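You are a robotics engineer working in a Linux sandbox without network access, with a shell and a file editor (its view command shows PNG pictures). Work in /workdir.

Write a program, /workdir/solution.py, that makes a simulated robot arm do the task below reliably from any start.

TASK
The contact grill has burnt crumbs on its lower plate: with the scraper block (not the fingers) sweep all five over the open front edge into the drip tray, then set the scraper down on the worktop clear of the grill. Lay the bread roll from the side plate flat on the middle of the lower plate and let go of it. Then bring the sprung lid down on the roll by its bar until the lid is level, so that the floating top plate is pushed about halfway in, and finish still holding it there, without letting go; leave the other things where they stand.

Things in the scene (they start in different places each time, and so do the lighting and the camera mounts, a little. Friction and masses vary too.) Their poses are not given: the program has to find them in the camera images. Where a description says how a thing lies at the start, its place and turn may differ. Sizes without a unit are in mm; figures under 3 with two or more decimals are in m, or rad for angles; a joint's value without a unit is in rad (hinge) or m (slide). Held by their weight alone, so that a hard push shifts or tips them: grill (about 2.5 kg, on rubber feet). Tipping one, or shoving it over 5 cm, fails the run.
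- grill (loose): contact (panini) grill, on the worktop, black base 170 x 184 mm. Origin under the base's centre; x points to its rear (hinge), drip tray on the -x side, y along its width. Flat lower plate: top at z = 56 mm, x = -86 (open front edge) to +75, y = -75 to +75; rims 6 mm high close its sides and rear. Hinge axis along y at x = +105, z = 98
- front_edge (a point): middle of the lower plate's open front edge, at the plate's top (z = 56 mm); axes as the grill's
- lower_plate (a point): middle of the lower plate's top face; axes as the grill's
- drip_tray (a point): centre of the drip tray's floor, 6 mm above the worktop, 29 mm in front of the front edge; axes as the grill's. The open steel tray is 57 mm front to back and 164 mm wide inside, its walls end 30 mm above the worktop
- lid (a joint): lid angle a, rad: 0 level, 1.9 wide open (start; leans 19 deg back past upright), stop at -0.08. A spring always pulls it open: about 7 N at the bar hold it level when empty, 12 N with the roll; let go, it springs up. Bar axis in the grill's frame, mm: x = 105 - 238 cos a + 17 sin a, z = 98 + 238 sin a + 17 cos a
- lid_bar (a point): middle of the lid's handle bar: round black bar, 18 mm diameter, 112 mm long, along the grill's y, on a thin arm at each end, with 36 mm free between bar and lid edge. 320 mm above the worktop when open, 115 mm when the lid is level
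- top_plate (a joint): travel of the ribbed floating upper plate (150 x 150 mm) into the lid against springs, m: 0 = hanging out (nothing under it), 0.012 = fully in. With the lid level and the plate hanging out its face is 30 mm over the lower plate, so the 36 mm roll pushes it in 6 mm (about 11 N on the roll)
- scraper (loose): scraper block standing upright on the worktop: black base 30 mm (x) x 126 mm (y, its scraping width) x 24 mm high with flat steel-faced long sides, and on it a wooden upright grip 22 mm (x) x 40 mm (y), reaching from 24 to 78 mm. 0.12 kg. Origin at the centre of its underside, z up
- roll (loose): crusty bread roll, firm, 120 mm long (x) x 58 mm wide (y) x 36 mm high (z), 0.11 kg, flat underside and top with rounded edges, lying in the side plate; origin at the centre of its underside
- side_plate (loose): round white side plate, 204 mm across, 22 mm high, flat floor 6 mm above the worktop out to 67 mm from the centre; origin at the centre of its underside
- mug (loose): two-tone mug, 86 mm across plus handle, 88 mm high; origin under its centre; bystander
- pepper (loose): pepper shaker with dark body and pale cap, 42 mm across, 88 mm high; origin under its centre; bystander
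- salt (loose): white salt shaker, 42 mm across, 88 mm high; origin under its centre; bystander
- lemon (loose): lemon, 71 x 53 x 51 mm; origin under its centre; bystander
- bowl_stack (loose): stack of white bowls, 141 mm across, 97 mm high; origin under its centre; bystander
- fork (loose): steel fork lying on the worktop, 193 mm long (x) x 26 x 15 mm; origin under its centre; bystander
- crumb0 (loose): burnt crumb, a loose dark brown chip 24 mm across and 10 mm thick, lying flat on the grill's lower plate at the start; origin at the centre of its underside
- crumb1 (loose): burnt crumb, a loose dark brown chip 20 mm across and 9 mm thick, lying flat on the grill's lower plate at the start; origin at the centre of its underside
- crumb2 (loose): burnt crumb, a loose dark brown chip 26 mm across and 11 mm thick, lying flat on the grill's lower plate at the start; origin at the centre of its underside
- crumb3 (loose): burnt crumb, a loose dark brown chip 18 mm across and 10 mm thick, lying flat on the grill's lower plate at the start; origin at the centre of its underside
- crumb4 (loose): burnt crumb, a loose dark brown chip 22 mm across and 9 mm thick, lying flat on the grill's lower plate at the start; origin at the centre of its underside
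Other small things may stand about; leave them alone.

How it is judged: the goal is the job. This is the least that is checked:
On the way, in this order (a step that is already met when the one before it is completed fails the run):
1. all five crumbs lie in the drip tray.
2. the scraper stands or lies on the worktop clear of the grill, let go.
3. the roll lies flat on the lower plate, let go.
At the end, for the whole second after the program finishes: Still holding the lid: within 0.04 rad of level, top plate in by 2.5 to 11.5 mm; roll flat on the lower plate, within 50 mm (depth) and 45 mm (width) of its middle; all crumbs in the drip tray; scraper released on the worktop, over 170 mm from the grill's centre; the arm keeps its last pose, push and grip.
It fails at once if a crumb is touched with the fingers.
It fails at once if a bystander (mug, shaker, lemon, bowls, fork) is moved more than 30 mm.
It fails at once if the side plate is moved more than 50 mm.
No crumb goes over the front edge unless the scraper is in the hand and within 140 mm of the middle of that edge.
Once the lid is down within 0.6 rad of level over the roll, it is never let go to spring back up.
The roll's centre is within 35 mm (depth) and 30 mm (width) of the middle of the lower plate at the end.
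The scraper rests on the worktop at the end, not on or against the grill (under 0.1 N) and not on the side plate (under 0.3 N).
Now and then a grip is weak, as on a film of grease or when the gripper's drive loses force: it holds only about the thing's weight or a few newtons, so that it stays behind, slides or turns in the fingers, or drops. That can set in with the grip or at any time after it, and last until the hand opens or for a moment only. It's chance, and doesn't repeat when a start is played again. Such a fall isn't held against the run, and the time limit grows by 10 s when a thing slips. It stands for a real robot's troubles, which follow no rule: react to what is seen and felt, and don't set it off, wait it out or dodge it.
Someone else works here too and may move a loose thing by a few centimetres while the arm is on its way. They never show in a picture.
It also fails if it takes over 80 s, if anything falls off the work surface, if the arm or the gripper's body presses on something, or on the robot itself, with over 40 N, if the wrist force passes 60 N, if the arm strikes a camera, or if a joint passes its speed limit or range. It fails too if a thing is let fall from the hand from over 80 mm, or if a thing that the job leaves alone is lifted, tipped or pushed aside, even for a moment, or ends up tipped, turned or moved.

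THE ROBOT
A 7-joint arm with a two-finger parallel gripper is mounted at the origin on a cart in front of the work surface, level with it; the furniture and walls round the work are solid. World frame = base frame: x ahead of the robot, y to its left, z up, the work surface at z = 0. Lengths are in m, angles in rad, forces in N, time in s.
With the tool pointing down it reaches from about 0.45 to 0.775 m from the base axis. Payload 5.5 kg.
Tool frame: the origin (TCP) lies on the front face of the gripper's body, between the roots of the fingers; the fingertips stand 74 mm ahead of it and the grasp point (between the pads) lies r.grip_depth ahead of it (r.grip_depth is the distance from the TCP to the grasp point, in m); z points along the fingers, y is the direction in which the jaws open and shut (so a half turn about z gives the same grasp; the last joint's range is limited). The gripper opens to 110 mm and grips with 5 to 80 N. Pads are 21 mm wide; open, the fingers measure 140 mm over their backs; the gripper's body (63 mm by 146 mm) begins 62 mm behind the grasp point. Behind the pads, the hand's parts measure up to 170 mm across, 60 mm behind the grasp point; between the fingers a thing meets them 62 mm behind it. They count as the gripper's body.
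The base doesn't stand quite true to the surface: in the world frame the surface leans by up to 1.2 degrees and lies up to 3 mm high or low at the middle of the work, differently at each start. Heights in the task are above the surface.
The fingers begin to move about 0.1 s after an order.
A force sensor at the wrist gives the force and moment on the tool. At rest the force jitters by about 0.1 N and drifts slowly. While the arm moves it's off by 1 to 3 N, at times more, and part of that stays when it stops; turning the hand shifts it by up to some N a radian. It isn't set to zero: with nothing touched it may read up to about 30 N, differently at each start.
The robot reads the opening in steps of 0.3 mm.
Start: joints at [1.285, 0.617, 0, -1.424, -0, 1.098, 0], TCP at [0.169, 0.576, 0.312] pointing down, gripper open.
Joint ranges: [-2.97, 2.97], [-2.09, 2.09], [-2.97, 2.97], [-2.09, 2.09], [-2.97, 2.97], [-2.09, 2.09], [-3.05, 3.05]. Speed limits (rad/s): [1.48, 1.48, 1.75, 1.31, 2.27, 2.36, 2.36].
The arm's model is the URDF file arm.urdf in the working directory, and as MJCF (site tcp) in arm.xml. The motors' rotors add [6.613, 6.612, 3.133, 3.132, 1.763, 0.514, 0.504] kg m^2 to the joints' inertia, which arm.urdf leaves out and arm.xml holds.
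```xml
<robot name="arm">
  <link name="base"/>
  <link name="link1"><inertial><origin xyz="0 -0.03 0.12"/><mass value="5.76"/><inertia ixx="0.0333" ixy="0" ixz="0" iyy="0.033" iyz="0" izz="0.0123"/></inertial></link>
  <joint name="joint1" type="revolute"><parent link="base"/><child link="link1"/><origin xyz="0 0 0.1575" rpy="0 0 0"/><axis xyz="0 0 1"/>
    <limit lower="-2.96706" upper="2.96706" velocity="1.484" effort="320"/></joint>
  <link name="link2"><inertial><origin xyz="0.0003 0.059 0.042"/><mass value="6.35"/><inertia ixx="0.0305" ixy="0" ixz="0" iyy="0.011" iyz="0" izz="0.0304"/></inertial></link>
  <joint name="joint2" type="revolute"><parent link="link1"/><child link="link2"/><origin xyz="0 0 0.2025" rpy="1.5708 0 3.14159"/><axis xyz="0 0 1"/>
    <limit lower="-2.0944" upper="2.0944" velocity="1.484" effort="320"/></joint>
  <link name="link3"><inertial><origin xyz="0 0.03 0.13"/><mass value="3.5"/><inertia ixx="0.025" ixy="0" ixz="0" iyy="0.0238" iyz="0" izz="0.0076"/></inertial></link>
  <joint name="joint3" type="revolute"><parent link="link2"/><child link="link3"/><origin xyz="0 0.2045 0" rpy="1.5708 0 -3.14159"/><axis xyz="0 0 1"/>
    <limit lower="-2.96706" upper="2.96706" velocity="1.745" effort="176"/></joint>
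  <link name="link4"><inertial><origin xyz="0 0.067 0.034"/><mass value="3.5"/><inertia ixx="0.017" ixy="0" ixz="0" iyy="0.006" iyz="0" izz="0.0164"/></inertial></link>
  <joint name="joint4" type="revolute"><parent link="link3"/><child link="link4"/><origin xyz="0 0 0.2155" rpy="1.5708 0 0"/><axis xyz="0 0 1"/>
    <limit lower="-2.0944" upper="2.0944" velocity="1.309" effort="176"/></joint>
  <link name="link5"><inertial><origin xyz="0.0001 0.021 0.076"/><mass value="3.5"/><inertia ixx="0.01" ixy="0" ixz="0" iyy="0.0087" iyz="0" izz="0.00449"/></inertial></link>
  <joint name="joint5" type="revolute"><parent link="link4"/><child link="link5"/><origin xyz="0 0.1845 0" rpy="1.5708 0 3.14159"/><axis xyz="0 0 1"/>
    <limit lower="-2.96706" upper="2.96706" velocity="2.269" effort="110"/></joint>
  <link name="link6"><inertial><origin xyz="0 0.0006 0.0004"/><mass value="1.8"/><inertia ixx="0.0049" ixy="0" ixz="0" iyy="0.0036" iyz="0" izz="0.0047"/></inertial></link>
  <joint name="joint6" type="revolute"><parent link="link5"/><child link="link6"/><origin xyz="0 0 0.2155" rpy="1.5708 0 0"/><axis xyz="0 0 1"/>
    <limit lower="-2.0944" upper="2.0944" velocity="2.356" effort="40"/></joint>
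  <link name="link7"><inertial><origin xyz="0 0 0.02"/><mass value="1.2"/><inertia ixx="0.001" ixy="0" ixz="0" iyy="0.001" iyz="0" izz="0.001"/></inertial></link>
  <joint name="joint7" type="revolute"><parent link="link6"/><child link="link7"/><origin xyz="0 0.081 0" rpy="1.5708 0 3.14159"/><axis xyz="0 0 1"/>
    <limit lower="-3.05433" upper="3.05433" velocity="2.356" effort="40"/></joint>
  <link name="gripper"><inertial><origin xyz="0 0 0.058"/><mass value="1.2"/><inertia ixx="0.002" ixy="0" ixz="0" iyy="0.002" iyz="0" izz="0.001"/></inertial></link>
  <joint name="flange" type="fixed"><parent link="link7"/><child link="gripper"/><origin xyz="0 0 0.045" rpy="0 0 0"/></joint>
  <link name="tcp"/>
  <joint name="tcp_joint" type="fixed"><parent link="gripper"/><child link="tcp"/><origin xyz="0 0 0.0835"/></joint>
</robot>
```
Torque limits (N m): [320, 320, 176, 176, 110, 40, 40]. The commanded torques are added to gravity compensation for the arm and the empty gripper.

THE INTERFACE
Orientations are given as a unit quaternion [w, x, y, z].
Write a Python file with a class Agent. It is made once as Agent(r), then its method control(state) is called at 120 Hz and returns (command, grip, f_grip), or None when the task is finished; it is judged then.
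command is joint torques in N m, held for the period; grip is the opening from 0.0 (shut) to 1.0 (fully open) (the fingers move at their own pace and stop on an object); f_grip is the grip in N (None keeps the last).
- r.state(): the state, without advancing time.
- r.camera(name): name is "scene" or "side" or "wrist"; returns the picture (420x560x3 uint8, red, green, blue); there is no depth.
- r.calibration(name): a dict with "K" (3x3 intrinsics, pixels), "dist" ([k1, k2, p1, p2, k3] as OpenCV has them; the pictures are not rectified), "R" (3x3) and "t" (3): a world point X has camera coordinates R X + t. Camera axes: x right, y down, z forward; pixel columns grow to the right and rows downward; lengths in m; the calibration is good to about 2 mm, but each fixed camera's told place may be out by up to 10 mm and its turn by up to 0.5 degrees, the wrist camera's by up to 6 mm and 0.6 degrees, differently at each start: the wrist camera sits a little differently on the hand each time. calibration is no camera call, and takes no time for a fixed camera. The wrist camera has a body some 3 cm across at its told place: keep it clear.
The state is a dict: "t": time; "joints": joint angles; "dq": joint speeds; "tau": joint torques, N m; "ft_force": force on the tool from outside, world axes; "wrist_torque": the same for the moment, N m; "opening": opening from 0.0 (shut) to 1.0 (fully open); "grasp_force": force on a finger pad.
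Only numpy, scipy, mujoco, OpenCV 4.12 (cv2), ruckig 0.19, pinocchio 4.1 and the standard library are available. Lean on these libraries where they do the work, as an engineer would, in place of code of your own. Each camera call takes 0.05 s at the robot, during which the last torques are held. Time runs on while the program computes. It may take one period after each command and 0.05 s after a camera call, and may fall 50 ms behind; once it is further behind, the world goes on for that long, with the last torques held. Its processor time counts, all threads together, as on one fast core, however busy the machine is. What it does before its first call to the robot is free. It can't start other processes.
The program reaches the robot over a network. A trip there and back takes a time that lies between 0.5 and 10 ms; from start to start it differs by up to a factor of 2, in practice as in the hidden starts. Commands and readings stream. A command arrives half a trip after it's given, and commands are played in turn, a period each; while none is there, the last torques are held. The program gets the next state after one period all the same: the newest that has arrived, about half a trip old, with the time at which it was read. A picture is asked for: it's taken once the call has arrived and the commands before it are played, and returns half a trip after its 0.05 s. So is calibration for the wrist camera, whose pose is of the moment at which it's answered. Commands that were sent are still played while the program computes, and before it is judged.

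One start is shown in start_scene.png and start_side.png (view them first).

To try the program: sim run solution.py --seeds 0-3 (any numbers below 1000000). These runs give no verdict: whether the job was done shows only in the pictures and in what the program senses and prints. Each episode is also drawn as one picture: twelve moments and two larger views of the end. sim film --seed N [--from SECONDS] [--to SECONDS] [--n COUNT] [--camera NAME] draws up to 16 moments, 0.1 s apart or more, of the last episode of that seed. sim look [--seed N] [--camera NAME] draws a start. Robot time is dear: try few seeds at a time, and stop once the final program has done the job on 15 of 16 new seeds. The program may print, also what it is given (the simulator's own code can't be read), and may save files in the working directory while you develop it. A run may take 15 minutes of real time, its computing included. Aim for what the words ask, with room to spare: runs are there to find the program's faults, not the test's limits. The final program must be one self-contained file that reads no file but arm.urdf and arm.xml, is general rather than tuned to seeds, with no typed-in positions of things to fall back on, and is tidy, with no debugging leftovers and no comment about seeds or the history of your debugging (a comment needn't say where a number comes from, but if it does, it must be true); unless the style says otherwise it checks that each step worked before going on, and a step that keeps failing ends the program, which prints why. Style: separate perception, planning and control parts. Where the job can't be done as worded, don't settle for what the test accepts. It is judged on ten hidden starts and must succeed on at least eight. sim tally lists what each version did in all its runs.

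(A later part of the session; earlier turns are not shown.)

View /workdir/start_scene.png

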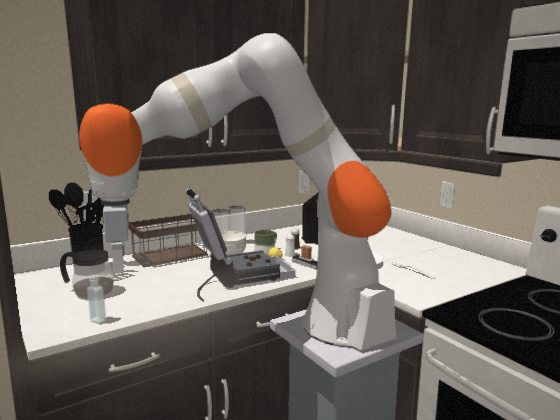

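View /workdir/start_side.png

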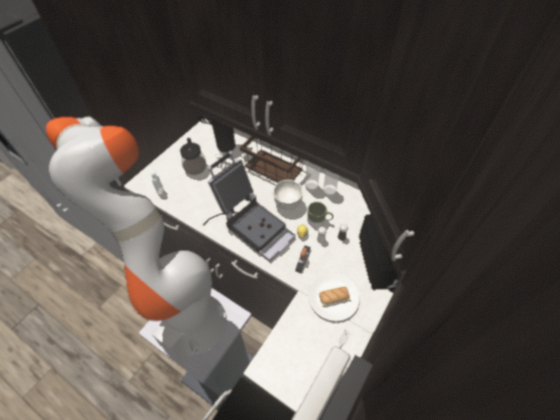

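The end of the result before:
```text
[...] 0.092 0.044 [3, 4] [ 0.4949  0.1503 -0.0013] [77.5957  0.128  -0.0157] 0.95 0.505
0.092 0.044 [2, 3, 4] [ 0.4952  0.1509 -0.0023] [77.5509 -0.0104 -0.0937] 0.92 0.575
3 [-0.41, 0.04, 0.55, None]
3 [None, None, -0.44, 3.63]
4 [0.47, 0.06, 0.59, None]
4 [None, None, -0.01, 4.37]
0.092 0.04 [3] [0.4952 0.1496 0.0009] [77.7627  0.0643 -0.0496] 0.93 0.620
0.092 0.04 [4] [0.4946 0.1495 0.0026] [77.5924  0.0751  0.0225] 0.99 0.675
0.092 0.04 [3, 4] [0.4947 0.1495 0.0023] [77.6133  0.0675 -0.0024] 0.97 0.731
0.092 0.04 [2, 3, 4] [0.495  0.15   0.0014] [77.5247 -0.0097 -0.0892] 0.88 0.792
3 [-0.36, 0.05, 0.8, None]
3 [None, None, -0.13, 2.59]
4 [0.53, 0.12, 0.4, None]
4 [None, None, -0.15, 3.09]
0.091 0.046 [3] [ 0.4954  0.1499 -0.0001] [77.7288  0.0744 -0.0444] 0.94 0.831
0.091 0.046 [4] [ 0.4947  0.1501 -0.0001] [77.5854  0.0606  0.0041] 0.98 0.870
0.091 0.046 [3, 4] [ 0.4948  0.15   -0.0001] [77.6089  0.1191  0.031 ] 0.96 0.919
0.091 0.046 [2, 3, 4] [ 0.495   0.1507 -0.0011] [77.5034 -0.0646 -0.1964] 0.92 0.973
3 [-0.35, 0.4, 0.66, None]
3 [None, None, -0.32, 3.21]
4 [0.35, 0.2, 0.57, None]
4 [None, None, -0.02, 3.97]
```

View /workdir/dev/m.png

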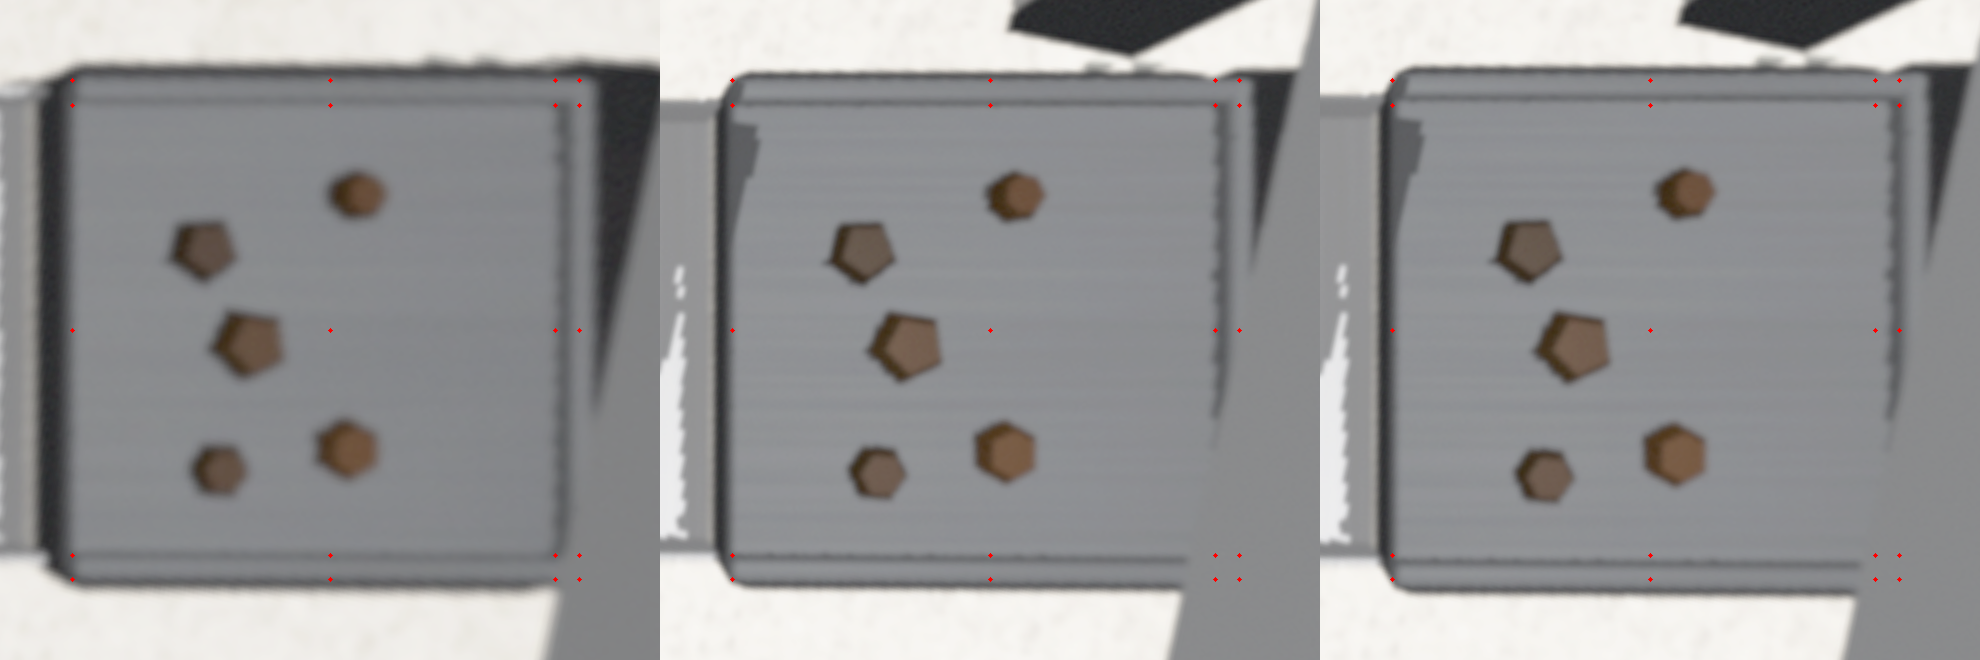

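```bash
cd /workdir; python - <<'E'
s=open('dev/p1_perc.py').read()
a=s.index('GRILL_BASE = [');b=s.index('OPEN_LID =')
s=s[:a]+'''GRILL_BASE = [
    Part(np.vstack([box((-0.085, 0.085), (-0.092, 0.092), (0.030, 0.044)),
                    box((PLATE_FRONT,), (-0.084, 0.084), (PLATE_Z,)),
                    box((-0.080, 0.087), (-0.084, 0.084), (0.062,))]), "dark",
         lambda p: (abs(p[:, 0]) < 0.065) | ((p[:, 0] < 0) & (abs(p[:, 1]) < 0.065))),
    Part(np.vstack([box((PLATE_FRONT,), (-0.084, 0.084), (PLATE_Z,)),
                    box((0.087,), (-0.084, 0.084), (0.062,))]), "light",
         lambda p: abs(p[:, 1]) < 0.065)]
'''+s[b:]
s=s.replace('OPEN_BAR = [Part(bar_vertices(), "dark")]','OPEN_BAR = [Part(bar_vertices(), "dark", lambda p: abs(p[:, 1]) < 0.045)]')
s=s.replace('''(0.002,))]), "warm")]
''','''(0.002,))]), "warm")]

# A thing to carry: its model, the area its brown patch may show, the height of its grasp
# point, its width between the jaws, the jaws' width on approach, the grip force, and the
# turns on which it may come to rest after a fall.
Thing = namedtuple("Thing", "name model patch_area grasp_height width approach_width force falls")
SCRAPER = Thing("scraper", SCRAPER_SHAPE, (3e-4, 36e-4), 0.052, 0.040, 0.080, 50.0,
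                [turn(r * X) @ turn(p * Y) for r in (-0.4, 0, 0.4) for p in (-1.6, -0.8, 0, 0.8, 1.6)])
ROLL = Thing("roll", ROLL_SHAPE, (25e-4, 130e-4), 0.021, 0.058, 0.092, 30.0,
             [turn(r * X) @ turn(p * Y) for r in (-0.4, 0, 0.4) for p in (-0.4, 0, 0.4)])
''').replace('''SCRAPER = [Part(rounded_box(0.011, 0.020, 0.026, 0.078, 0.005), "warm"),
           Part(rounded_box(0.014, 0.063, 0.014, 0.024, 0.003), "dark",
                lambda''','''SCRAPER_SHAPE = [Part(rounded_box(0.011, 0.020, 0.026, 0.078, 0.005), "warm"),
                 Part(rounded_box(0.014, 0.063, 0.014, 0.024, 0.003), "dark",
                      lambda''').replace('''ROLL = [Part(np.vstack([rounded_box(0.060, 0.029, 0.0, 0.036, 0.015),
''','''ROLL_SHAPE = [Part(np.vstack([rounded_box(0.060, 0.029, 0.0, 0.036, 0.017),
      ''')
s+='''def spot_thing(thing, view, level, near=None):
    """A thing standing upright at about the given level, anywhere in a picture."""
    fits = [Fit(None, 0.0)]
    for blob in warm_blobs(view, level + thing.grasp_height):
        if not thing.patch_area[0] < blob.area < thing.patch_area[1]:
            continue
        if near is not None and np.linalg.norm((blob.centre - near)[:2]) > 0.25:
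            continue
        guesses = [pose((*blob.centre[:2], level), yaw * Z) for yaw in np.arange(0, np.pi, 0.14)]
        start = search(thing.model, view, guesses, square_grid(0.012, 0.003), spacing=4)
        fits.append(refine(thing.model, [view], start, (0.02, 0.02, 0.002, 0.008, 0.008, 0.2)))
    return max(fits, key=lambda fit: fit.support)


def spot_fallen_thing(thing, views):
    """A thing lying any way up and at any height, from two pictures."""
    fits = [Fit(None, 0.0)]
    patches = [[b for b in warm_blobs(view, 0.05) if b.area > thing.patch_area[0]] for view in views]
    origins = [view.camera[:3, 3] for view in views]
    for pair in product(*patches):
        a, b = (view.rays(blob.pixel)[0] for view, blob in zip(views, pair))
        depths = np.linalg.lstsq(np.c_[a, -b], origins[1] - origins[0], rcond=None)[0]
        ends = origins[0] + depths[0] * a, origins[1] + depths[1] * b
        centre = np.mean(ends, 0)
        if np.linalg.norm(ends[0] - ends[1]) > 0.012 or not 0 < centre[2] < 0.15:
            continue
        for fall in thing.falls:
            guesses = [pose(centre, yaw * Z) @ fall @ pose(-thing.grasp_height * Z)
                       for yaw in np.arange(0, np.pi, 0.2)]
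            start = search(thing.model, views[1], guesses, square_grid(0.004, 0.004))
            fits.append(refine(thing.model, views, start, [0.01] * 3 + [0.2] * 3))
            yield
    return max(fits, key=lambda fit: fit.support)


def track_thing(thing, view, expected):
    """A thing that should be at `expected`, close to the fingers."""
    return refine(thing.model, [view], expected, (0.004, 0.004, 0.002, 0.01, 0.03, 0.05),
                  reaches=(12, 7, 4))


def track_open_bar(view, grill):
    """The grill's pose again, now with the lean that the top of the open lid reveals."""
    start = search(OPEN_BAR, view, [grill], np.outer(np.arange(-0.05, 0.05, 0.002), grill[:3, 0]))
    shift = relative(grill, start)[0, 3]
    fit = refine(OPEN_BAR, [view], start, (0.004, 1e-4, 1e-4, 1e-4, 1e-4, 0.005), reaches=(4, 3))
    shift = (apply(relative(grill, fit.pose), bar_position(LID_OPEN)) - bar_position(LID_OPEN))[0]
    lean = shift / (bar_position(LID_OPEN)[2] - PLATE_Z)
    leaning = grill @ pose(PLATE_Z * Z, lean * Y) @ pose(-PLATE_Z * Z)
    return Fit(leaning, fit.support if abs(shift) < 0.012 else 0.0)


def clutter(views, points):
    """For a 2-D array of worktop points: 0 where some picture shows bare worktop, else 1."""
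    result = np.ones(points.shape[:2])
    for view in views:
        result = np.minimum(result, 1 - view.sample("bare", view.project(points)))
    return result


'''
s=s.replace("    shift = relative(grill, start)[0, 3]\n","")
s=s.replace('''            red + blue + 0.08)
''','''            red + blue + 0.08)

    @cached_property
    def bare(self):
        """Where the picture is plain, pale and colourless, as the empty worktop is."""
        red, _, blue = self.colours
        edges = cv2.morphologyEx(self.light, cv2.MORPH_GRADIENT, np.ones((5, 5), np.uint8))
        busy = (edges > 0.06) | (self.light < 0.55) | (red - blue > 0.15)
        busy = cv2.morphologyEx(busy.astype(np.uint8), cv2.MORPH_CLOSE, np.ones((21, 21), np.uint8))
        return (1 - busy) * self.visible
''')
s=s.replace("strength > 0.025","strength > 0.03")
open('dev/p1_perc.py','w').write(s)
E
cat > dev/p2_plan.py <<'E'
# ======================================================================================
# Planning
# ======================================================================================

DOWN = turn(np.pi * X)
CARRY_HEIGHT = 0.118        # underside of the hand or its load, above everything loose
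OVER_LID_HEIGHT = 0.385     # grasp point when passing over the open lid
LID_PITCH_OPEN, LID_PITCH_LEVEL = np.radians(20), np.radians(-38)
BAR_DEPTH = 0.002           # how far behind the pads' middle the bar is held

Trajectory = namedtuple("Trajectory", "q dq ddq")


def rotation_between(a, b):
    axis = np.cross(a, b)
    size = np.linalg.norm(axis) + 1e-12
    return axis / size * np.arctan2(size, a @ b)


def to_coordinates(hand):
    """Position, tilt from the vertical (2) and yaw, on the branch the last joint can reach."""
    tilt = rotation_between(-Z, hand[:3, 2])
    heading = pin.exp3(-tilt) @ hand[:3, 0]
    bearing = np.arctan2(hand[1, 3], hand[0, 3])
    yaw = bearing + (np.arctan2(heading[1], heading[0]) - bearing) % (2 * np.pi)
    return np.r_[hand[:3, 3], tilt[:2], yaw]


def from_coordinates(coordinates):
    hands = np.tile(np.eye(4), (len(coordinates), 1, 1))
    rotation = (Rotation.from_rotvec(coordinates[:, 3:] * (1, 1, 0))
                * Rotation.from_rotvec(coordinates[:, 3:] * Z))
    hands[:, :3, :3] = rotation.as_matrix() @ DOWN[:3, :3]
    hands[:, :3, 3] = coordinates[:, :3]
    return hands


def wrist_of(hands):
    return hands[..., :3, 3] - HAND_LENGTH * hands[..., :3, 2]


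def inverse_kinematics(hands):
    """Elbow-up joint angles, with joint 3 at zero, for an array of hand poses."""
    w = wrist_of(hands) - SHOULDER
    cosine = ((w * w).sum(1) - UPPER_ARM ** 2 - FOREARM ** 2) / (2 * UPPER_ARM * FOREARM)
    elbow = np.arccos(np.clip(cosine, -1, 1))
    bearing = np.arctan2(w[:, 1], w[:, 0])
    shoulder = (np.arctan2(np.hypot(w[:, 0], w[:, 1]), w[:, 2])
                - np.arctan2(FOREARM * np.sin(elbow), UPPER_ARM + FOREARM * np.cos(elbow)))
    forearm = Rotation.from_euler("ZY", np.c_[bearing, shoulder + elbow])
    W = forearm.inv().as_matrix() @ hands[:, :3, :3]
    return np.c_[bearing, shoulder, 0 * elbow, -elbow, np.arctan2(W[:, 1, 2], W[:, 0, 2]),
                 np.arccos(np.clip(W[:, 2, 2], -1, 1)), np.arctan2(W[:, 2, 1], -W[:, 2, 0])]


def slack(hands):
    """Room left, roughly in metres, to joint limits, singular poses and the wall cabinets."""
    q, wrist = inverse_kinematics(hands), wrist_of(hands)
    room = 0.35 * np.c_[JOINT_RANGE - abs(q), -q[:, 3] - 0.3, q[:, 5] - 0.1].min(1)
    for direction, distance in CABINETS:
        gap = distance - wrist[:, :2] @ direction
        for depth, bottom in ((0, CABINET_BOTTOM), (HANDLE_DEPTH, HANDLE_BOTTOM)):
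            clearance = np.hypot(np.maximum(gap - depth, 0), np.maximum(bottom - wrist[:, 2], 0))
            room = np.minimum(room, clearance - WRIST_RADIUS)
    return room


def choose(hands, costs, wanted_slack):
    """The cheapest hand pose among those with enough slack, or else the nearest to it."""
    hands = np.asarray(hands)
    return hands[np.argmin(costs + 200 * np.maximum(wanted_slack - slack(hands), 0))]


def leaned(hand, pivot=None, limit=0.45, wanted_slack=0.025):
    """A hand pose, tilted about `pivot` just enough to give the arm room."""
    pivot = hand[:3, 3] if pivot is None else pivot
    tilts = square_grid(limit, limit / 10)
    turns = np.tile(np.eye(4), (len(tilts), 1, 1))
    turns[:, :3, :3] = Rotation.from_rotvec(tilts).as_matrix()
    return choose(pose(pivot) @ turns @ pose(-pivot) @ hand, np.linalg.norm(tilts, axis=1),
                  wanted_slack)


def raised(hand, height):
    """The pose straight above a hand pose, no lower than `height`."""
    return leaned(pose(max(height - hand[2, 3], 0) * Z) @ hand)


def viewpoint(target, yaw, distance):
    """Hand pose from which the wrist camera looks down on a point."""
    return leaned(pose(target, yaw * Z) @ pose((0.02, 0, distance)) @ DOWN, target)


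def time_law(speed, acceleration):
    """Jerk-limited progress from 0 to 1, one value per control period."""
    request, result = ruckig.InputParameter(1), ruckig.Trajectory(1)
    request.current_position, request.target_position = [0.0], [1.0]
    request.max_velocity, request.max_acceleration = [speed], [acceleration]
    request.max_jerk = [8 * acceleration]
    ruckig.Ruckig(1).calculate(request, result)
    return np.array([result.at_time(t)[0][0] for t in np.arange(0, result.duration, DT)] + [1.0])


def pace(hands, speed, acceleration):
    """Time law along evenly spaced hand poses that keeps hand and joints within bounds."""
    steps = len(hands) - 1
    joint_rate = abs(np.diff(inverse_kinematics(hands), axis=0)).max(0) * steps + 1e-3
    length = np.linalg.norm(np.diff(hands[:, :3, 3], axis=0), axis=1).max() * steps + 1e-4
    joint_bound = (JOINT_SPEED / joint_rate).min()
    return time_law(min(0.65 * joint_bound, speed / length),
                    min(2.2 * joint_bound, acceleration / length))


def skirt_base(hands):
    """Push poses outward where the elbow could not fold far enough to reach them."""
    w = wrist_of(hands) - SHOULDER
    radius = np.hypot(w[:, 0], w[:, 1])
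    lack = np.sqrt(np.maximum(0.416 ** 2 - w[:, 2] ** 2, 0)) - radius
    hands[:, :2, 3] += w[:, :2] * (0.002 * np.logaddexp(0, lack / 0.002) / radius)[:, None]
    return hands


def trajectory(hands):
    if slack(hands).min() < -0.001:
        raise StepFailed("the arm has no room for the move")
    q = inverse_kinematics(hands)
    dq = np.gradient(q, DT, axis=0)
    if (abs(dq) > 0.9 * JOINT_SPEED).any():
        raise StepFailed("the move would turn a joint too fast")
    return Trajectory(q, dq, np.gradient(dq, DT, axis=0))


def plan_path(waypoints, speed=0.5, acceleration=1.5, blend=0.02):
    """Straight moves through hand poses, overlapped within `blend` of each corner."""
    corners = np.array([to_coordinates(hand) for hand in waypoints])
    path, tail = corners[:1].repeat(2, 0), 0
    for start, step in zip(corners, np.diff(corners, axis=0)):
        length = np.linalg.norm(step * (1, 1, 1, 0.2, 0.2, 0.1))
        if length < 1e-4:
            continue
        samples = skirt_base(from_coordinates(start + np.linspace(0, 1, 25)[:, None] * step))
        progress = pace(samples, speed, acceleration)
        head = np.count_nonzero(progress < min(blend / length, 0.15))
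        overlap, tail = min(head, tail), head
        path = np.vstack([path, path[-1:].repeat(len(progress) - overlap, 0)])
        path[-len(progress):] += progress[:, None] * step
    return trajectory(skirt_base(from_coordinates(path)))


def plan_grasp(thing, T, hand):
    """Hand pose that takes a thing across its y axis, from as nearly above as may be."""
    pitch = np.arctan2(T[2, 0], T[2, 2])
    upright = T @ pose(thing.grasp_height * Z, np.clip(pitch, -0.85, 0.85) * Y)
    if abs(pitch) > 0.5:
        upright = pose(0.006 * Z) @ upright
    options = list(product((0, np.pi), np.radians((-8, -4, 0, 4, 8)), np.radians(range(-6, 7))))
    hands = [upright @ turn(flip * Z) @ turn(b * Y) @ turn(a * X) @ DOWN for flip, b, a in options]
    twist = abs(inverse_kinematics(np.array(hands))[:, 6] - inverse_kinematics(hand[None])[0, 6])
    return choose(hands, abs(np.array(options)) @ (0, 1, 4) + 0.3 * twist, 0.012)


def settle_in_jaws(in_hand):
    """A thing's pose in the hand once the jaws have squared and centred it."""
    across = in_hand[:3, 1]
    settled = turn(rotation_between(across, np.sign(across[1]) * Y)) @ in_hand
    settled[1, 3] = 0
    return settled


def plan_placing(target, in_hand, heading):
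    """Hand pose that puts the held thing at `target`, or at its half-turned twin, so that
    the hand points along `heading`: by its fingers if they slant much, else by its x axis."""
    hands = [target @ turn(flip * Z) @ np.linalg.inv(in_hand) for flip in (0, np.pi)]
    return max(hands, key=lambda hand: (hand[:3, 0] + 3 * hand[:3, 2]) @ heading)


def plan_sweep(grill, crumbs):
    """First and last pose of the scraper for one stroke over the whole lower plate."""
    across = [crumb.centre[1] for crumb in crumbs] or [0.0]
    y = np.clip((min(across) + max(across)) / 2, -0.004, 0.004)
    return (grill @ pose((PLATE_REAR - SCRAPER_HALF_DEPTH - 0.008, y, PLATE_Z)),
            grill @ pose((PLATE_FRONT + SCRAPER_HALF_DEPTH - 0.005, y, PLATE_Z)))


def plan_parking(home, grill, roll, clutter_at):
    """A free place for the scraper, well clear of the grill and near where it came from."""
    spots = home[:3, 3] + square_grid(0.06, 0.006)
    footprint = box(np.linspace(-0.027, 0.027, 7), np.linspace(-0.075, 0.075, 15), (0.0,))
    points = spots[:, None] + footprint @ home[:3, :3].T
    vacated = (abs(apply(np.linalg.inv(home), points)[..., :2]) < (0.030, 0.078)).all(-1)
    by_grill = apply(np.linalg.inv(grill), points)
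    on_grill = (by_grill[..., 0] > TRAY_FRONT - 0.03) & (abs(by_grill[..., 1]) < 0.12)
    on_plate = np.linalg.norm((points - roll[:3, 3])[..., :2], axis=-1) < SIDE_PLATE_RADIUS + 0.01
    taken = np.maximum(clutter_at(points), on_plate) * ~vacated
    costs = (np.linalg.norm(spots - home[:3, 3], axis=1) + (taken + 0.4 * on_grill).mean(1)
             + 20 * np.maximum(0.195 - np.linalg.norm(spots - grill[:3, 3], axis=1), 0)
             + np.array([5 * max(0.07 - worktop_margin(spot), 0) for spot in spots]))
    return pose(spots[costs.argmin()], yaw_of(home) * Z)


class LidArc:
    """Hand poses that hold the lid's bar at each lid angle.

    The round bar turns between the pads, so the hand pitches less than the lid does and ends
    with one finger over the bar. A lean about the jaws' axis keeps the wrist off the cabinets.
    """

    def __init__(self, grill):
        self.grill = grill
        angles = np.linspace(0, LID_OPEN, 9)
        options = np.array(list(product(np.radians(np.arange(-30, 31, 5)), repeat=2)))
        hands = np.concatenate([self._hands(angles, leans) for leans in options])
        room = slack(hands).reshape(len(options), -1).min(1)
        costs = (200 * np.maximum(0.03 - room, 0) + abs(options[:, 0] - options[:, 1])
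                 + abs(options) @ (1.2, 0.2))
        self.leans = options[costs.argmin()]

    def _hands(self, angles, leans):
        share = angles / LID_OPEN
        pitch = LID_PITCH_LEVEL + share * (LID_PITCH_OPEN - LID_PITCH_LEVEL)
        lean = leans[0] + share * (leans[1] - leans[0])
        hands = np.tile(np.eye(4), (len(angles), 1, 1))
        hands[:, :3, :3] = Rotation.from_euler("YX", np.c_[pitch, lean]).as_matrix()
        hands[:, :3, 3] = bar_position(angles)
        return self.grill @ hands @ turn(np.pi / 2 * Z) @ DOWN @ pose(BAR_DEPTH * Z)

    def hand(self, angle):
        return self._hands(np.array([angle]), self.leans)[0]

    def plan(self, start, end, speed):
        progress = pace(self._hands(np.linspace(start, end, 25), self.leans), speed, 0.3)
        return trajectory(self._hands(start + progress * (end - start), self.leans))

    def axes(self, angle):
        """World directions, as columns: from bar to hinge, along the bar, along its travel."""
        return self.grill[:3, :3] @ pin.exp3((angle + np.arctan2(0.017, 0.238)) * Y)

    def angle(self, hand, jaw_width):
        """The lid angle at which the bar lies against the finger that holds it down."""
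        hand = relative(self.grill, hand)
        angles = np.linspace(-0.2, LID_OPEN + 0.2, 1200)
        bar = apply(np.linalg.inv(hand), bar_position(angles))
        miss = bar[:, 1] - max(jaw_width / 2 - BAR_RADIUS, 0)
        return angles[np.argmin(abs(miss) + (abs(bar[:, 2]) > 0.07))]


E
cat > dev/p3_ctrl.py <<'E'
# ======================================================================================
# Control
# ======================================================================================

class Servo:
    """Tracks a joint reference: stiffly, or as a spring with chosen stiffness at the hand."""

    STIFFNESS, DAMPING, INTEGRAL_RATE = 324.0, 30.0, 4.0
    LOOP_DELAY = 0.012
    VISCOUS = np.array([4.0, 4.0, 2.0, 2.0, 0.8, 0.4, 0.4])
    ROTORS = np.array([6.613, 6.612, 3.133, 3.132, 1.763, 0.514, 0.504])

    def __init__(self, joints):
        self.model = pin.buildModelFromUrdf("arm.urdf")
        self.model.gravity.setZero()
        self.data = self.model.createData()
        self.tcp = self.model.getFrameId("tcp")
        self.bias = np.zeros(7)
        self.spring = None
        self.spring_bias = np.zeros(6)
        self.hold(joints)

    def hold(self, q):
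        self.q, self.dq, self.ddq = np.array(q), np.zeros(7), np.zeros(7)

    def hand(self, q):
        pin.framesForwardKinematics(self.model, self.data, q)
        return self.data.oMf[self.tcp].homogeneous @ pose(GRIP_DEPTH * Z)

    def soften(self, axes, stiffness, exact):
        """Spring along each column of `axes`; steady errors are removed along the exact ones."""
        self.spring = axes * stiffness @ axes.T, axes * exact @ axes.T

    def stiffen(self, q):
        self.spring, self.spring_bias = None, np.zeros(6)
        self.hold(inverse_kinematics(self.hand(q)[None])[0])

    def torque(self, state):
        q = np.asarray(state["joints"])
        upper = np.triu(pin.crba(self.model, self.data, q))
        mass = upper + np.triu(upper, 1).T + np.diag(self.ROTORS)
        wanted = self.q - self.LOOP_DELAY * self.dq
        speed_error = self.dq - self.LOOP_DELAY * self.ddq - state["dq"]
        if self.spring is None:
            pull = self.STIFFNESS * mass @ (wanted - q)
            self.bias += self.INTEGRAL_RATE * DT * pull
            self.bias = np.clip(self.bias, -2 * self.VISCOUS - 1, 2 * self.VISCOUS + 1)
        else:
            pull = self._spring_torque(q, wanted)
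        return (pull + self.bias + mass @ (self.ddq + self.DAMPING * speed_error)
                + pin.nonLinearEffects(self.model, self.data, q, self.dq) + self.VISCOUS * self.dq)

    def _spring_torque(self, q, wanted):
        stiffness, exact = self.spring
        goal, hand = self.hand(wanted), self.hand(q)
        J = pin.computeFrameJacobian(self.model, self.data, q, self.tcp, pin.LOCAL_WORLD_ALIGNED)
        J[:3] -= pin.skew(GRIP_DEPTH * hand[:3, 2]) @ J[3:]
        force = stiffness @ (goal - hand)[:3, 3]
        moment = 80.0 * pin.log3(goal[:3, :3] @ hand[:3, :3].T)
        self.spring_bias += 3.0 * DT * np.r_[force, moment]
        self.spring_bias[:3] = exact @ self.spring_bias[:3]
        limit = np.repeat((22.0, 1.5), 3)
        self.spring_bias = np.clip(self.spring_bias, -limit, limit)
        torque = J.T @ (np.r_[force, moment] + self.spring_bias)
        torque[2] += 600.0 * (wanted - q)[2]
        return torque


class Robot:
    """Motion and sensing primitives. Each is a generator that yields once per control period."""

    def __init__(self, r):
        self.r = r
        self.servo = Servo(np.zeros(7))
        self.calibration = {name: r.calibration(name) for name in ("side", "wrist")}
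        self.state = r.state()
        self.servo.hold(self.state["joints"])
        self.mount = relative(self.hand, View(None, self.calibration["wrist"]).camera)
        self.jaw_order, self.grip_force = JAW_STROKE, 20.0
        self.coasting = False

    def command(self):
        torque = self.servo.bias.copy() if self.coasting else self.servo.torque(self.state)
        return torque, self.jaw_order / JAW_STROKE, self.grip_force

    @property
    def hand(self):
        return self.servo.hand(np.asarray(self.state["joints"]))

    @property
    def goal(self):
        return self.servo.hand(self.servo.q)

    @property
    def force(self):
        return np.array(self.state["ft_force"])

    @property
    def jaw_width(self):
        return self.state["opening"] * JAW_STROKE

    def stiffen(self):
        self.servo.stiffen(np.asarray(self.state["joints"]))

    def wait(self, seconds):
        for _ in range(round(seconds / DT)):
            yield

    def follow(self, path, alarm=lambda: None):
        """Run a trajectory; if `alarm` names some trouble, brake along it and fail the step."""
        index, rate, trouble = 0.0, 1.0, None
        while index < len(path.q) - 1 and rate > 0:
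            i, fraction = int(index), index % 1
            trouble = trouble or alarm()
            braking = 4 / max((abs(path.dq[i]) / JOINT_SPEED).max(), 0.1) if trouble else 0.0
            self.servo.q = path.q[i] + fraction * (path.q[i + 1] - path.q[i])
            self.servo.dq = rate * path.dq[i]
            self.servo.ddq = rate ** 2 * path.ddq[i] - braking * path.dq[i]
            yield
            index, rate = index + rate, rate - braking * DT
        self.servo.hold(self.servo.q if trouble else path.q[-1])
        if trouble:
            raise StepFailed(trouble)

    def move(self, *waypoints, force_limit=20.0, alarm=lambda: None, **limits):
        rest = self.force

        def trouble():
            if np.linalg.norm(self.force - rest) > force_limit:
                return "the hand ran into something"
            return alarm()

        yield from self.follow(plan_path([self.goal, *waypoints], **limits), trouble)

    def touch_down(self, reach):
        """Sink slowly until the wrist feels support; returns whether it did."""
        path = plan_path([self.goal, pose(-reach * Z) @ self.goal], speed=0.03, acceleration=0.3)
        yield from self.wait(0.1)
        rest, felt = self.force[2], 0
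        for self.servo.q, self.servo.dq, self.servo.ddq in zip(*path):
            yield
            felt = felt + 1 if self.force[2] - rest > 4.0 else 0
            if felt >= 3:
                break
        self.stiffen()
        return felt >= 3

    def jaws(self, width, force=None):
        """Order a jaw width and wait until the fingers have stopped."""
        self.jaw_order, self.grip_force = width, force or self.grip_force
        yield from self.wait(0.15)
        for _ in range(30):
            before = self.jaw_width
            yield from self.wait(0.075)
            if abs(self.jaw_width - before) < 0.0005:
                break

    def look(self, name="wrist"):
        """Take a picture at rest, leaving a neutral torque for the time it takes."""
        for tick in range(60):
            yield
            if (tick >= 8 and abs(self.state["dq"]).max() < 0.006
                    and abs(self.servo.q - self.state["joints"]).max() < 0.001):
                break
        self.coasting = True
        yield
        self.coasting = False
        image = self.r.camera(name)
        if name != "wrist":
            return View(image, self.calibration[name])
        return self.wrist_view(image, self.hand)

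    def wrist_view(self, image, hand):
        blockers = [apply(hand, vertices) for vertices in hand_blockers(self.jaw_width)]
        return View(image, self.calibration["wrist"], hand @ self.mount, blockers)


E
cat > dev/p4_job.py <<'E'
# ======================================================================================
# The job
# ======================================================================================

GOOD_FIT = 0.65
ATTEMPTS = 4


class Agent:
    def __init__(self, r):
        self.robot = Robot(r)
        self.grill = None
        self.crumbs = []            # those still on the lower plate
        self.where = {}             # last known pose of each thing, by name
        self.held = None            # the thing in the hand
        self.in_hand = None         # its pose there
        self.scraper_home = None
        self.worktop_views = []
        self.steps = self.job()

    def control(self, state):
        self.robot.state = state
        try:
            next(self.steps)
        except StopIteration:
            return None
        except (JobFailed, StepFailed) as reason:
            self.say(f"giving up: {reason}")
            return None
        return self.robot.command()

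    def say(self, text):
        print(f"[{self.robot.state['t']:5.1f} s] {text}")

    def job(self):
        yield from self.survey()
        for step in (self.clean_plate, self.load_roll, self.close_lid):
            for _ in range(ATTEMPTS):
                try:
                    yield from step()
                    break
                except StepFailed as reason:
                    self.say(f"{step.__name__}: {reason}")
                    yield from self.recover()
            else:
                raise JobFailed(f"{step.__name__} failed {ATTEMPTS} times")

    def recover(self):
        """Get to an empty hand above everything loose, setting down whatever is still held."""
        robot = self.robot
        robot.stiffen()
        if self.held:
            if not self.dropped():
                yield from robot.move(pose(0.003 * Z) @ robot.goal)
                yield from robot.touch_down(robot.hand[2, 3] - 0.02)
            yield from self.let_go()
        yield from robot.move(raised(robot.goal, CARRY_HEIGHT + 0.04), force_limit=45)

    # ---- finding things --------------------------------------------------------------

    def survey(self):
        """Find everything roughly from the side, then calibrate the wrist camera."""
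        robot = self.robot
        for _ in range(ATTEMPTS):
            view = yield from robot.look("side")
            fits = {"grill": spot_grill(view), "scraper": spot_thing(SCRAPER, view, 0.0),
                    "roll": spot_thing(ROLL, view, SIDE_PLATE_Z)}
            missing = [name for name, fit in fits.items() if fit.support < 0.3]
            if not missing:
                break
        else:
            raise JobFailed(f"cannot see the {' or the '.join(missing)}")
        self.grill = fits.pop("grill").pose
        self.where = {name: fit.pose for name, fit in fits.items()}
        yield from robot.wait(0.1)

        overview = viewpoint(apply(self.grill, (-0.14, 0, PLATE_Z)), yaw_of(self.grill),
                             OVER_LID_HEIGHT - PLATE_Z)
        yield from robot.move(raised(robot.goal, OVER_LID_HEIGHT), overview)
        images, hands = [(yield from robot.look()).image], [robot.hand]
        yield from robot.move(self.grill_viewpoint())
        images.append((yield from robot.look()).image)
        hands.append(robot.hand)
        fit = calibrate_mount(images, robot.calibration["wrist"], robot.mount)
        if fit.support > GOOD_FIT:
            robot.mount = fit.pose
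        else:
            self.say("cannot see the finger pads; using the wrist camera's told place")
        self.worktop_views = [robot.wrist_view(*shot) for shot in zip(images, hands)]
        try:
            self.update_grill(self.worktop_views)
        except StepFailed:
            yield from self.inspect_grill()
        self.say(f"found the grill, with {len(self.crumbs)} crumbs")

    def grill_viewpoint(self):
        return viewpoint(apply(self.grill, (-0.085, 0, PLATE_Z)), yaw_of(self.grill), 0.2)

    def update_grill(self, views):
        """Refit the grill and list its crumbs; returns the crumb patches seen in the tray."""
        fit = track_grill(views, self.grill)
        self.grill = fit.pose
        if fit.support < GOOD_FIT:
            raise StepFailed("cannot make out the grill")
        self.crumbs, in_tray = find_crumbs(views[-1], self.grill)
        return in_tray

    def inspect_grill(self):
        yield from self.travel(self.grill_viewpoint(), widen=True)
        view = yield from self.robot.look()
        return view, self.update_grill([view])

    def on_plate(self, T):
        x, y, _ = relative(self.grill, T)[:3, 3]
        return PLATE_FRONT < x < PLATE_REAR and abs(y) < PLATE_HALF_WIDTH

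    def locate(self, thing):
        """Accurate pose of a thing, from wrist pictures taken above its last known place."""
        robot, last = self.robot, self.where[thing.name]
        if self.on_plate(last):
            level = self.grill[2, 3] + PLATE_Z
        else:
            level = SIDE_PLATE_Z if thing is ROLL else 0.0
        centre = np.r_[apply(last, thing.grasp_height * Z)[:2], level + thing.grasp_height]
        grasp = plan_grasp(thing, pose((*centre[:2], level), yaw_of(last) * Z), robot.goal)
        yaw = to_coordinates(grasp)[5]
        yield from self.travel(viewpoint(centre, yaw, 0.13), widen=True)
        view = yield from robot.look()
        fit = spot_thing(thing, view, level, centre)
        if fit.support < 0.8:
            views = []
            for side in (-1, 1):
                target = centre + self.grill[:3, :3] @ (-0.02, side * 0.04, 0)
                yield from robot.move(viewpoint(target, yaw, 0.2))
                views.append((yield from robot.look()))
            fit = spot_thing(thing, views[1], level, centre)
            if fit.support < 0.85:
                fit = yield from spot_fallen_thing(thing, views)
        if fit.support < GOOD_FIT:
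            raise StepFailed(f"cannot make out the {thing.name}")
        if thing is SCRAPER and self.scraper_home is None:
            self.scraper_home = fit.pose
            self.worktop_views.append(view)
        self.where[thing.name] = fit.pose
        return fit.pose

    # ---- handling things -------------------------------------------------------------

    def dropped(self):
        if self.held and self.robot.jaw_width < self.held.width - 0.012:
            return f"the {self.held.name} slipped out of the fingers"
        return None

    def travel(self, target, widen=False):
        """Go up, across and down to a hand pose, with the load clear of everything loose."""
        robot = self.robot
        height = CARRY_HEIGHT + (self.held.grasp_height if self.held else 0.035)

        def watch():
            if widen and robot.hand[2, 3] > height - 0.03:
                robot.jaw_order = JAW_STROKE
            return self.dropped()

        yield from robot.move(raised(robot.goal, height), raised(target, height), target,
                              alarm=watch)
        if widen and robot.jaw_width < JAW_STROKE - 0.001:
            yield from robot.jaws(JAW_STROKE)

    def pick_up(self, thing):
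        robot = self.robot
        T = yield from self.locate(thing)
        grasp = plan_grasp(thing, T, robot.goal)
        robot.jaw_order = thing.approach_width
        yield from robot.move(raised(grasp, grasp[2, 3] + 0.08), pose(0.035 * Z) @ grasp, grasp,
                              speed=0.15, force_limit=9)
        fit = track_thing(thing, (yield from robot.look()), T)
        shift, angle = difference(T, fit.pose)
        if fit.support < 0.5 or shift > 0.007 or angle > 0.12:
            raise StepFailed(f"the {thing.name} is no longer where it was")
        yield from robot.wait(0.05)
        robot.servo.soften(grasp[:3, :3], (1500, 600, 600), (0, 0, 0))
        yield from robot.jaws(0.0, thing.force)
        robot.stiffen()
        self.held, self.in_hand = thing, settle_in_jaws(relative(robot.hand, T))
        if abs(robot.jaw_width - thing.width) > 0.006:
            raise StepFailed(f"the fingers did not close properly on the {thing.name}")
        yield from robot.move(raised(robot.goal, robot.goal[2, 3] + 0.02), alarm=self.dropped)
        if not self.still_seated((yield from robot.look())):
            raise StepFailed(f"the {thing.name} did not come up with the hand")

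    def still_seated(self, view):
        expected = self.robot.hand @ self.in_hand
        fit = track_thing(self.held, view, expected)
        shift, angle = difference(expected, fit.pose)
        return fit.support > 0.5 and shift < 0.007 and angle < 0.1

    def set_down(self, hand):
        """Lower the held thing by touch to where it rests with the hand at about `hand`."""
        robot = self.robot
        yield from self.travel(leaned(pose(0.012 * Z) @ hand, limit=0.1, wanted_slack=0.01))
        if not (yield from robot.touch_down(0.028)):
            raise StepFailed(f"felt no support under the {self.held.name}")

    def let_go(self):
        thing, self.held = self.held, None
        self.where[thing.name] = self.robot.hand @ self.in_hand
        yield from self.robot.jaws(thing.approach_width)

    def hover_over_plate(self, x, yaw, heading):
        """Bring the load over the lower plate and refit the grill if it has been moved.

        Returns whether the load still sits in the hand as it was taken.
        """
        above = self.grill @ pose((x, 0, CARRY_HEIGHT + 0.005), yaw * Z)
        yield from self.travel(leaned(plan_placing(above, self.in_hand, self.grill[:3, :3] @ heading)))
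        view = yield from self.robot.look()
        seated = self.still_seated(view)
        load = self.robot.hand @ self.in_hand
        past_load = View(view.image, self.robot.calibration["wrist"], view.camera, view.blockers
                         + [apply(load, part.vertices) for part in self.held.model])
        fit = track_grill([past_load], self.grill)
        if fit.support > 0.8 and abs(relative(self.grill, fit.pose)[:2, 3]).max() > 0.005:
            self.say("the grill has been moved")
            self.grill = fit.pose
        return seated

    # ---- the three steps -------------------------------------------------------------

    def clean_plate(self):
        robot = self.robot
        yield from self.pick_up(SCRAPER)
        slanted = abs(self.in_hand[2, 2]) < np.cos(0.25)
        if self.crumbs or slanted:
            seated = yield from self.hover_over_plate(0.03, 0.0, X)
            first, last = (plan_placing(T, self.in_hand, self.grill[:3, 0])
                           for T in plan_sweep(self.grill, self.crumbs))
            yield from self.set_down(first)
            if slanted or not seated:
                yield from self.let_go()
                raise StepFailed("the scraper sat badly in the hand, so it needs a new grip")
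            yield from self.stroke(last[:3, 3] - first[:3, 3])
            self.crumbs = []

        spot = plan_parking(self.scraper_home, self.grill, self.where["roll"],
                            lambda points: clutter(self.worktop_views, points))
        yield from self.set_down(plan_placing(spot, self.in_hand, robot.goal[:3, 0]))
        yield from self.let_go()
        _, in_tray = yield from self.inspect_grill()
        if self.crumbs:
            raise StepFailed(f"{len(self.crumbs)} crumbs are still on the plate")
        if not in_tray:
            raise JobFailed("the crumbs have left the plate but are not in the tray")
        self.say("crumbs are in the tray and the scraper is put away")

    def stroke(self, travel):
        """Draw the scraper along the plate, bearing on it lightly, and lift it off."""
        robot, up = self.robot, self.grill[:3, 2]
        start = robot.goal

        def trouble():
            if abs((robot.hand - start)[:3, 3] @ up) > 0.007:
                return "the scraper did not keep its height on the plate"
            return self.dropped()

        robot.servo.soften(self.grill[:3, :3], (2500, 2000, 400), (1, 1, 0))
        pressed = pose(-0.011 * up) @ start
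        yield from robot.move(pressed, pose(travel) @ pressed, speed=0.07, acceleration=0.5,
                              force_limit=18, alarm=trouble)
        robot.stiffen()
        yield from robot.move(pose(0.012 * up - 0.2 * travel) @ robot.goal, alarm=self.dropped)
        if not self.still_seated((yield from robot.look())):
            raise StepFailed("the scraper shifted in the fingers during the stroke")

    def load_roll(self):
        yield from self.pick_up(ROLL)
        yield from self.hover_over_plate(PLATE_MIDDLE[0] - 0.02, np.pi / 2, Y)
        target = self.grill @ pose(PLATE_MIDDLE, np.pi / 2 * Z)
        yield from self.set_down(plan_placing(target, self.in_hand, self.grill[:3, 1]))
        yield from self.let_go()
        view, _ = yield from self.inspect_grill()
        fit = spot_thing(ROLL, view, target[2, 3], target[:3, 3])
        if fit.support < GOOD_FIT:
            raise StepFailed("the roll does not lie flat on the plate")
        self.where["roll"] = fit.pose
        off_centre = np.linalg.norm((relative(self.grill, fit.pose)[:3, 3] - PLATE_MIDDLE)[:2])
        if off_centre > 0.014:
            raise StepFailed("the roll is not on the middle of the plate")
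        self.say(f"the roll lies {1000 * off_centre:.0f} mm from the middle of the plate")

    def close_lid(self):
        robot = self.robot
        arc, angle = yield from self.take_bar()
        rest = robot.force

        def trouble():
            robot.servo.soften(arc.axes(arc.angle(robot.hand, robot.jaw_width)),
                               (1500, 1000, 2500), (0, 0, 1))
            if np.linalg.norm(robot.force - rest) > 38:
                return "the lid resists too much"
            return "the bar slipped out of the fingers" if robot.jaw_width < 0.006 else None

        yield from robot.follow(arc.plan(angle, 0.0, 0.13), trouble)
        angle = 0.0
        for _ in range(ATTEMPTS):
            yield from robot.wait(0.6)
            error = arc.angle(robot.hand, robot.jaw_width)
            if abs(error) < 0.008:
                break
            yield from robot.follow(arc.plan(angle, angle - error, 0.03), trouble)
            angle -= error
        push = (robot.force - rest) @ arc.axes(0.0)[:, 2]
        self.say(f"holding the lid {error:+.3f} rad from level with {push:.0f} N")

    def take_bar(self):
        robot = self.robot
        angle = LID_OPEN - 0.015
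        above = leaned(LidArc(self.grill).hand(angle) @ pose(-0.065 * Z))
        in_front = leaned(self.grill @ pose((0.06, 0, OVER_LID_HEIGHT), 1.0 * Z) @ DOWN)
        robot.jaw_order = 0.07
        yield from robot.move(in_front, above, blend=0.05)
        fit = track_open_bar((yield from robot.look()), self.grill)
        if fit.support < 0.45:
            yield from robot.move(in_front)
            yield from self.inspect_grill()
            raise StepFailed("the lid's bar is not where it should be")
        arc = LidArc(fit.pose)
        robot.jaw_order = 0.05
        yield from robot.move(arc.hand(angle), speed=0.12, force_limit=8)
        robot.servo.soften(arc.axes(angle), (1500, 1000, 1000), (0, 0, 0))
        yield from robot.jaws(0.0, 30.0)
        return arc, angle
E
cat > dev/tail.py <<'E'

# ---------------- development harness ----------------
import pickle as _pk, os as _os, time as _tm
_REC=[];_LOG=[];_NOW=[0]
def _wrap(name):
    f=globals()[name]
    def g(*a,**k):
        t0=_tm.process_time();r=f(*a,**k);dt=_tm.process_time()-t0
        views=[v for x in a for v in (x if isinstance(x,list) else [x]) if isinstance(v,View)]
        th=a[0].name if isinstance(a[0],Thing) else ''
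        extra=''
        if name=='track_thing': extra='d=%s %.3f'%((relative(a[2],r.pose)[:3,3]*1e3).round(1),difference(a[2],r.pose)[1])
        if name=='calibrate_mount': extra=str((relative(a[2],r.pose)[:3,3]*1e3).round(1))
        txt='%5.1f %s %s sup %.2f %s %s cpu %.2f %s'%(_NOW[0],name,th,r.support,None if r.pose is None else (r.pose[:3,3]*1e3).round(1),None if r.pose is None else Rotation.from_matrix(r.pose[:3,:3]).as_euler('ZYX',degrees=True).round(1),dt,extra)
        _REC.append(dict(name=name,thing=th,t=_NOW[0],txt=txt,pose=r.pose,support=r.support,args=[x for x in a if isinstance(x,(np.ndarray,float))],views=[(v.image,dict(K=v.K,dist=v.dist),v.camera,v.blockers) for v in views]))
        return r
    globals()[name]=g
for _n in('spot_grill','spot_thing','track_grill','track_thing','track_open_bar','calibrate_mount'): _wrap(_n)
np.set_printoptions(suppress=True)
_A=Agent
class Agent(_A):
    def control(s,st):
        _NOW[0]=st['t'];c=None
        try:
            c=_A.control(s,st)
            if c is not None and hasattr(s,'inject'): c=s.inject(c)
        finally:
            _LOG.append(dict(st,hand=s.robot.hand,goal=s.robot.goal,soft=s.robot.servo.spring is not None,held=s.held and s.held.name,order=s.robot.jaw_order,sb=s.robot.servo.spring_bias.copy()))
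            if c is None:
                f='/workdir/dev/runs/%d.pkl'%(_tm.time()*1000%1e9);_pk.dump(dict(rec=_REC,log=_LOG),open(f,'wb'));print('saved',f)
        return c
E
cat > dev/run.sh <<'E'
#!/bin/bash
# usage: run.sh seeds [extra.py]
cd /workdir; mkdir -p dev/runs
cat dev/p0_head.py dev/p1_perc.py dev/p2_plan.py dev/p3_ctrl.py dev/p4_job.py > solution.py; cp solution.py dev/S.py
cat solution.py dev/tail.py $2 > dev/logged.py
sim run dev/logged.py --seeds $1 | tee dev/last.txt | grep -v -e saved -e printed: | sed 's/peaks.*limit)//'
awk '/^seed [0-9]+:/{s=$2;sub(":","",s)} /saved/{system("mv "$2" dev/runs/s"s".pkl")}' dev/last.txt
E
chmod +x dev/run.sh
cat > dev/rec.py <<'E'
import pickle,sys;sys.path.insert(0,'dev')
import S;from S import *;from viz import *
d=pickle.load(open(f'dev/runs/s{sys.argv[1]}.pkl','rb'));ims=[]
for i,r in enumerate(d['rec']):
    print(i,r['txt'])
    if r['views'] and (len(sys.argv)<3 or str(i) in sys.argv[2:]):
        v=View(*r['views'][-1]);M={'scraper':SCRAPER_SHAPE,'roll':ROLL_SHAPE}.get(r['thing'],OPEN_BAR if 'bar' in r['name'] else GRILL_BASE)
        o=overlay(S,v,[(M,r['pose'])] if r['pose'] is not None else [],scale=1 if len(sys.argv)<3 else 2,crop=len(sys.argv)>2,size=480 if len(sys.argv)<3 else 600);cv2.putText(o,str(i),(5,25),0,.8,(0,0,255),2);ims.append(o)
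if ims: sheet(ims,4 if len(sys.argv)<3 else 3)
E
dev/run.sh 0; python dev/rec.py 0
```

```text
seed 0: ran (29.69 s, 0.57 s of it while the program computed)
  : {'wrist_N': 20.88, 'joint_speed': 0.65}
    [  4.2 s] found the grill, with 5 crumbs
    [  9.7 s] the grill has been moved
    [ 10.9 s] clean_plate: the hand ran into something
    [ 18.8 s] clean_plate: the hand ran into something
    [ 25.5 s] clean_plate: the hand ran into something
    [ 28.3 s] clean_plate: the arm has no room for the move
    [ 28.3 s] giving up: clean_plate failed 4 times
seed 0 drawn, picture: /workdir/pics/film_3_0.png
1 run
0   0.1 spot_grill  sup 0.95 [478.4 147.3  -0. ] [78.3 -0.   0. ] cpu 0.20 
1   0.1 spot_thing scraper sup 1.00 [ 403.3 -120.5   -0. ] [105.7  -0.    0. ] cpu 0.03 
2   0.1 spot_thing roll sup 1.00 [ 409.9 -316.5    5.9] [160.  -0.   0.] cpu 0.02 
3   4.2 calibrate_mount  sup 1.00 [ -70.9   -8.7 -122.1] [-89.9   0.1 -15.4] cpu 0.03 [-1.9 -3.2  2.3]
4   4.2 track_grill  sup 1.00 [495.6 150.6  -1.3] [77.7 -0.1  0.1] cpu 0.08 
5   5.4 spot_thing scraper sup 0.94 [ 415.9 -121.3   -2.6] [104.9  -0.3  -0.1] cpu 0.11 
6   6.9 track_thing scraper sup 0.94 [ 415.3 -122.3   -2.1] [104.9   2.   -0.3] cpu 0.03 d=[-0.8  0.8  0.5] 0.040
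7   7.9 track_thing scraper sup 1.00 [ 413.8 -121.8   19.2] [105.   -0.2   2.4] cpu 0.03 d=[-0.5 -0.1  1.7] 0.013
8   9.7 track_thing scraper sup 0.94 [502.1 178.8 123. ] [77.8  1.5 -0.1] cpu 0.02 d=[-0.9 -0.2  1.2] 0.027
9   9.7 track_grill  sup 0.84 [486.  110.7  -1.7] [77.7 -0.3  0.1] cpu 0.05 
10  13.2 spot_thing scraper sup 0.41 [509.8 221.7  53.2] [65.2 -0.  -0. ] cpu 0.06 
11  14.6 spot_thing scraper sup 0.45 [507.4 225.8  53.8] [57.4 -0.1 -0. ] cpu 0.04 
12  17.2 track_thing scraper sup 0.50 [506.5 200.2  52.4] [71.4 41.1 -7.6] cpu 0.02 d=[-3.6  1.4 -0.2] 0.043
13  18.4 track_thing scraper sup 0.56 [507.7 200.4  74.6] [68.4 39.  -9.4] cpu 0.01 d=[-4.9  0.8  1.4] 0.027
14  22.8 spot_thing scraper sup 0.41 [755.9 236.9   0.2] [21.  0.  0.] cpu 0.14 
15  24.2 spot_thing scraper sup 0.24 [519.6 238.8   0.6] [119.3  -0.    0. ] cpu 0.08 
16  26.4 spot_thing scraper sup 0.25 [509.2 227.3  54.4] [39.1  0.1  0.1] cpu 0.05 
17  27.8 spot_thing scraper sup 0.35 [508.5 229.1  54.8] [37.  0. -0.] cpu 0.04
```

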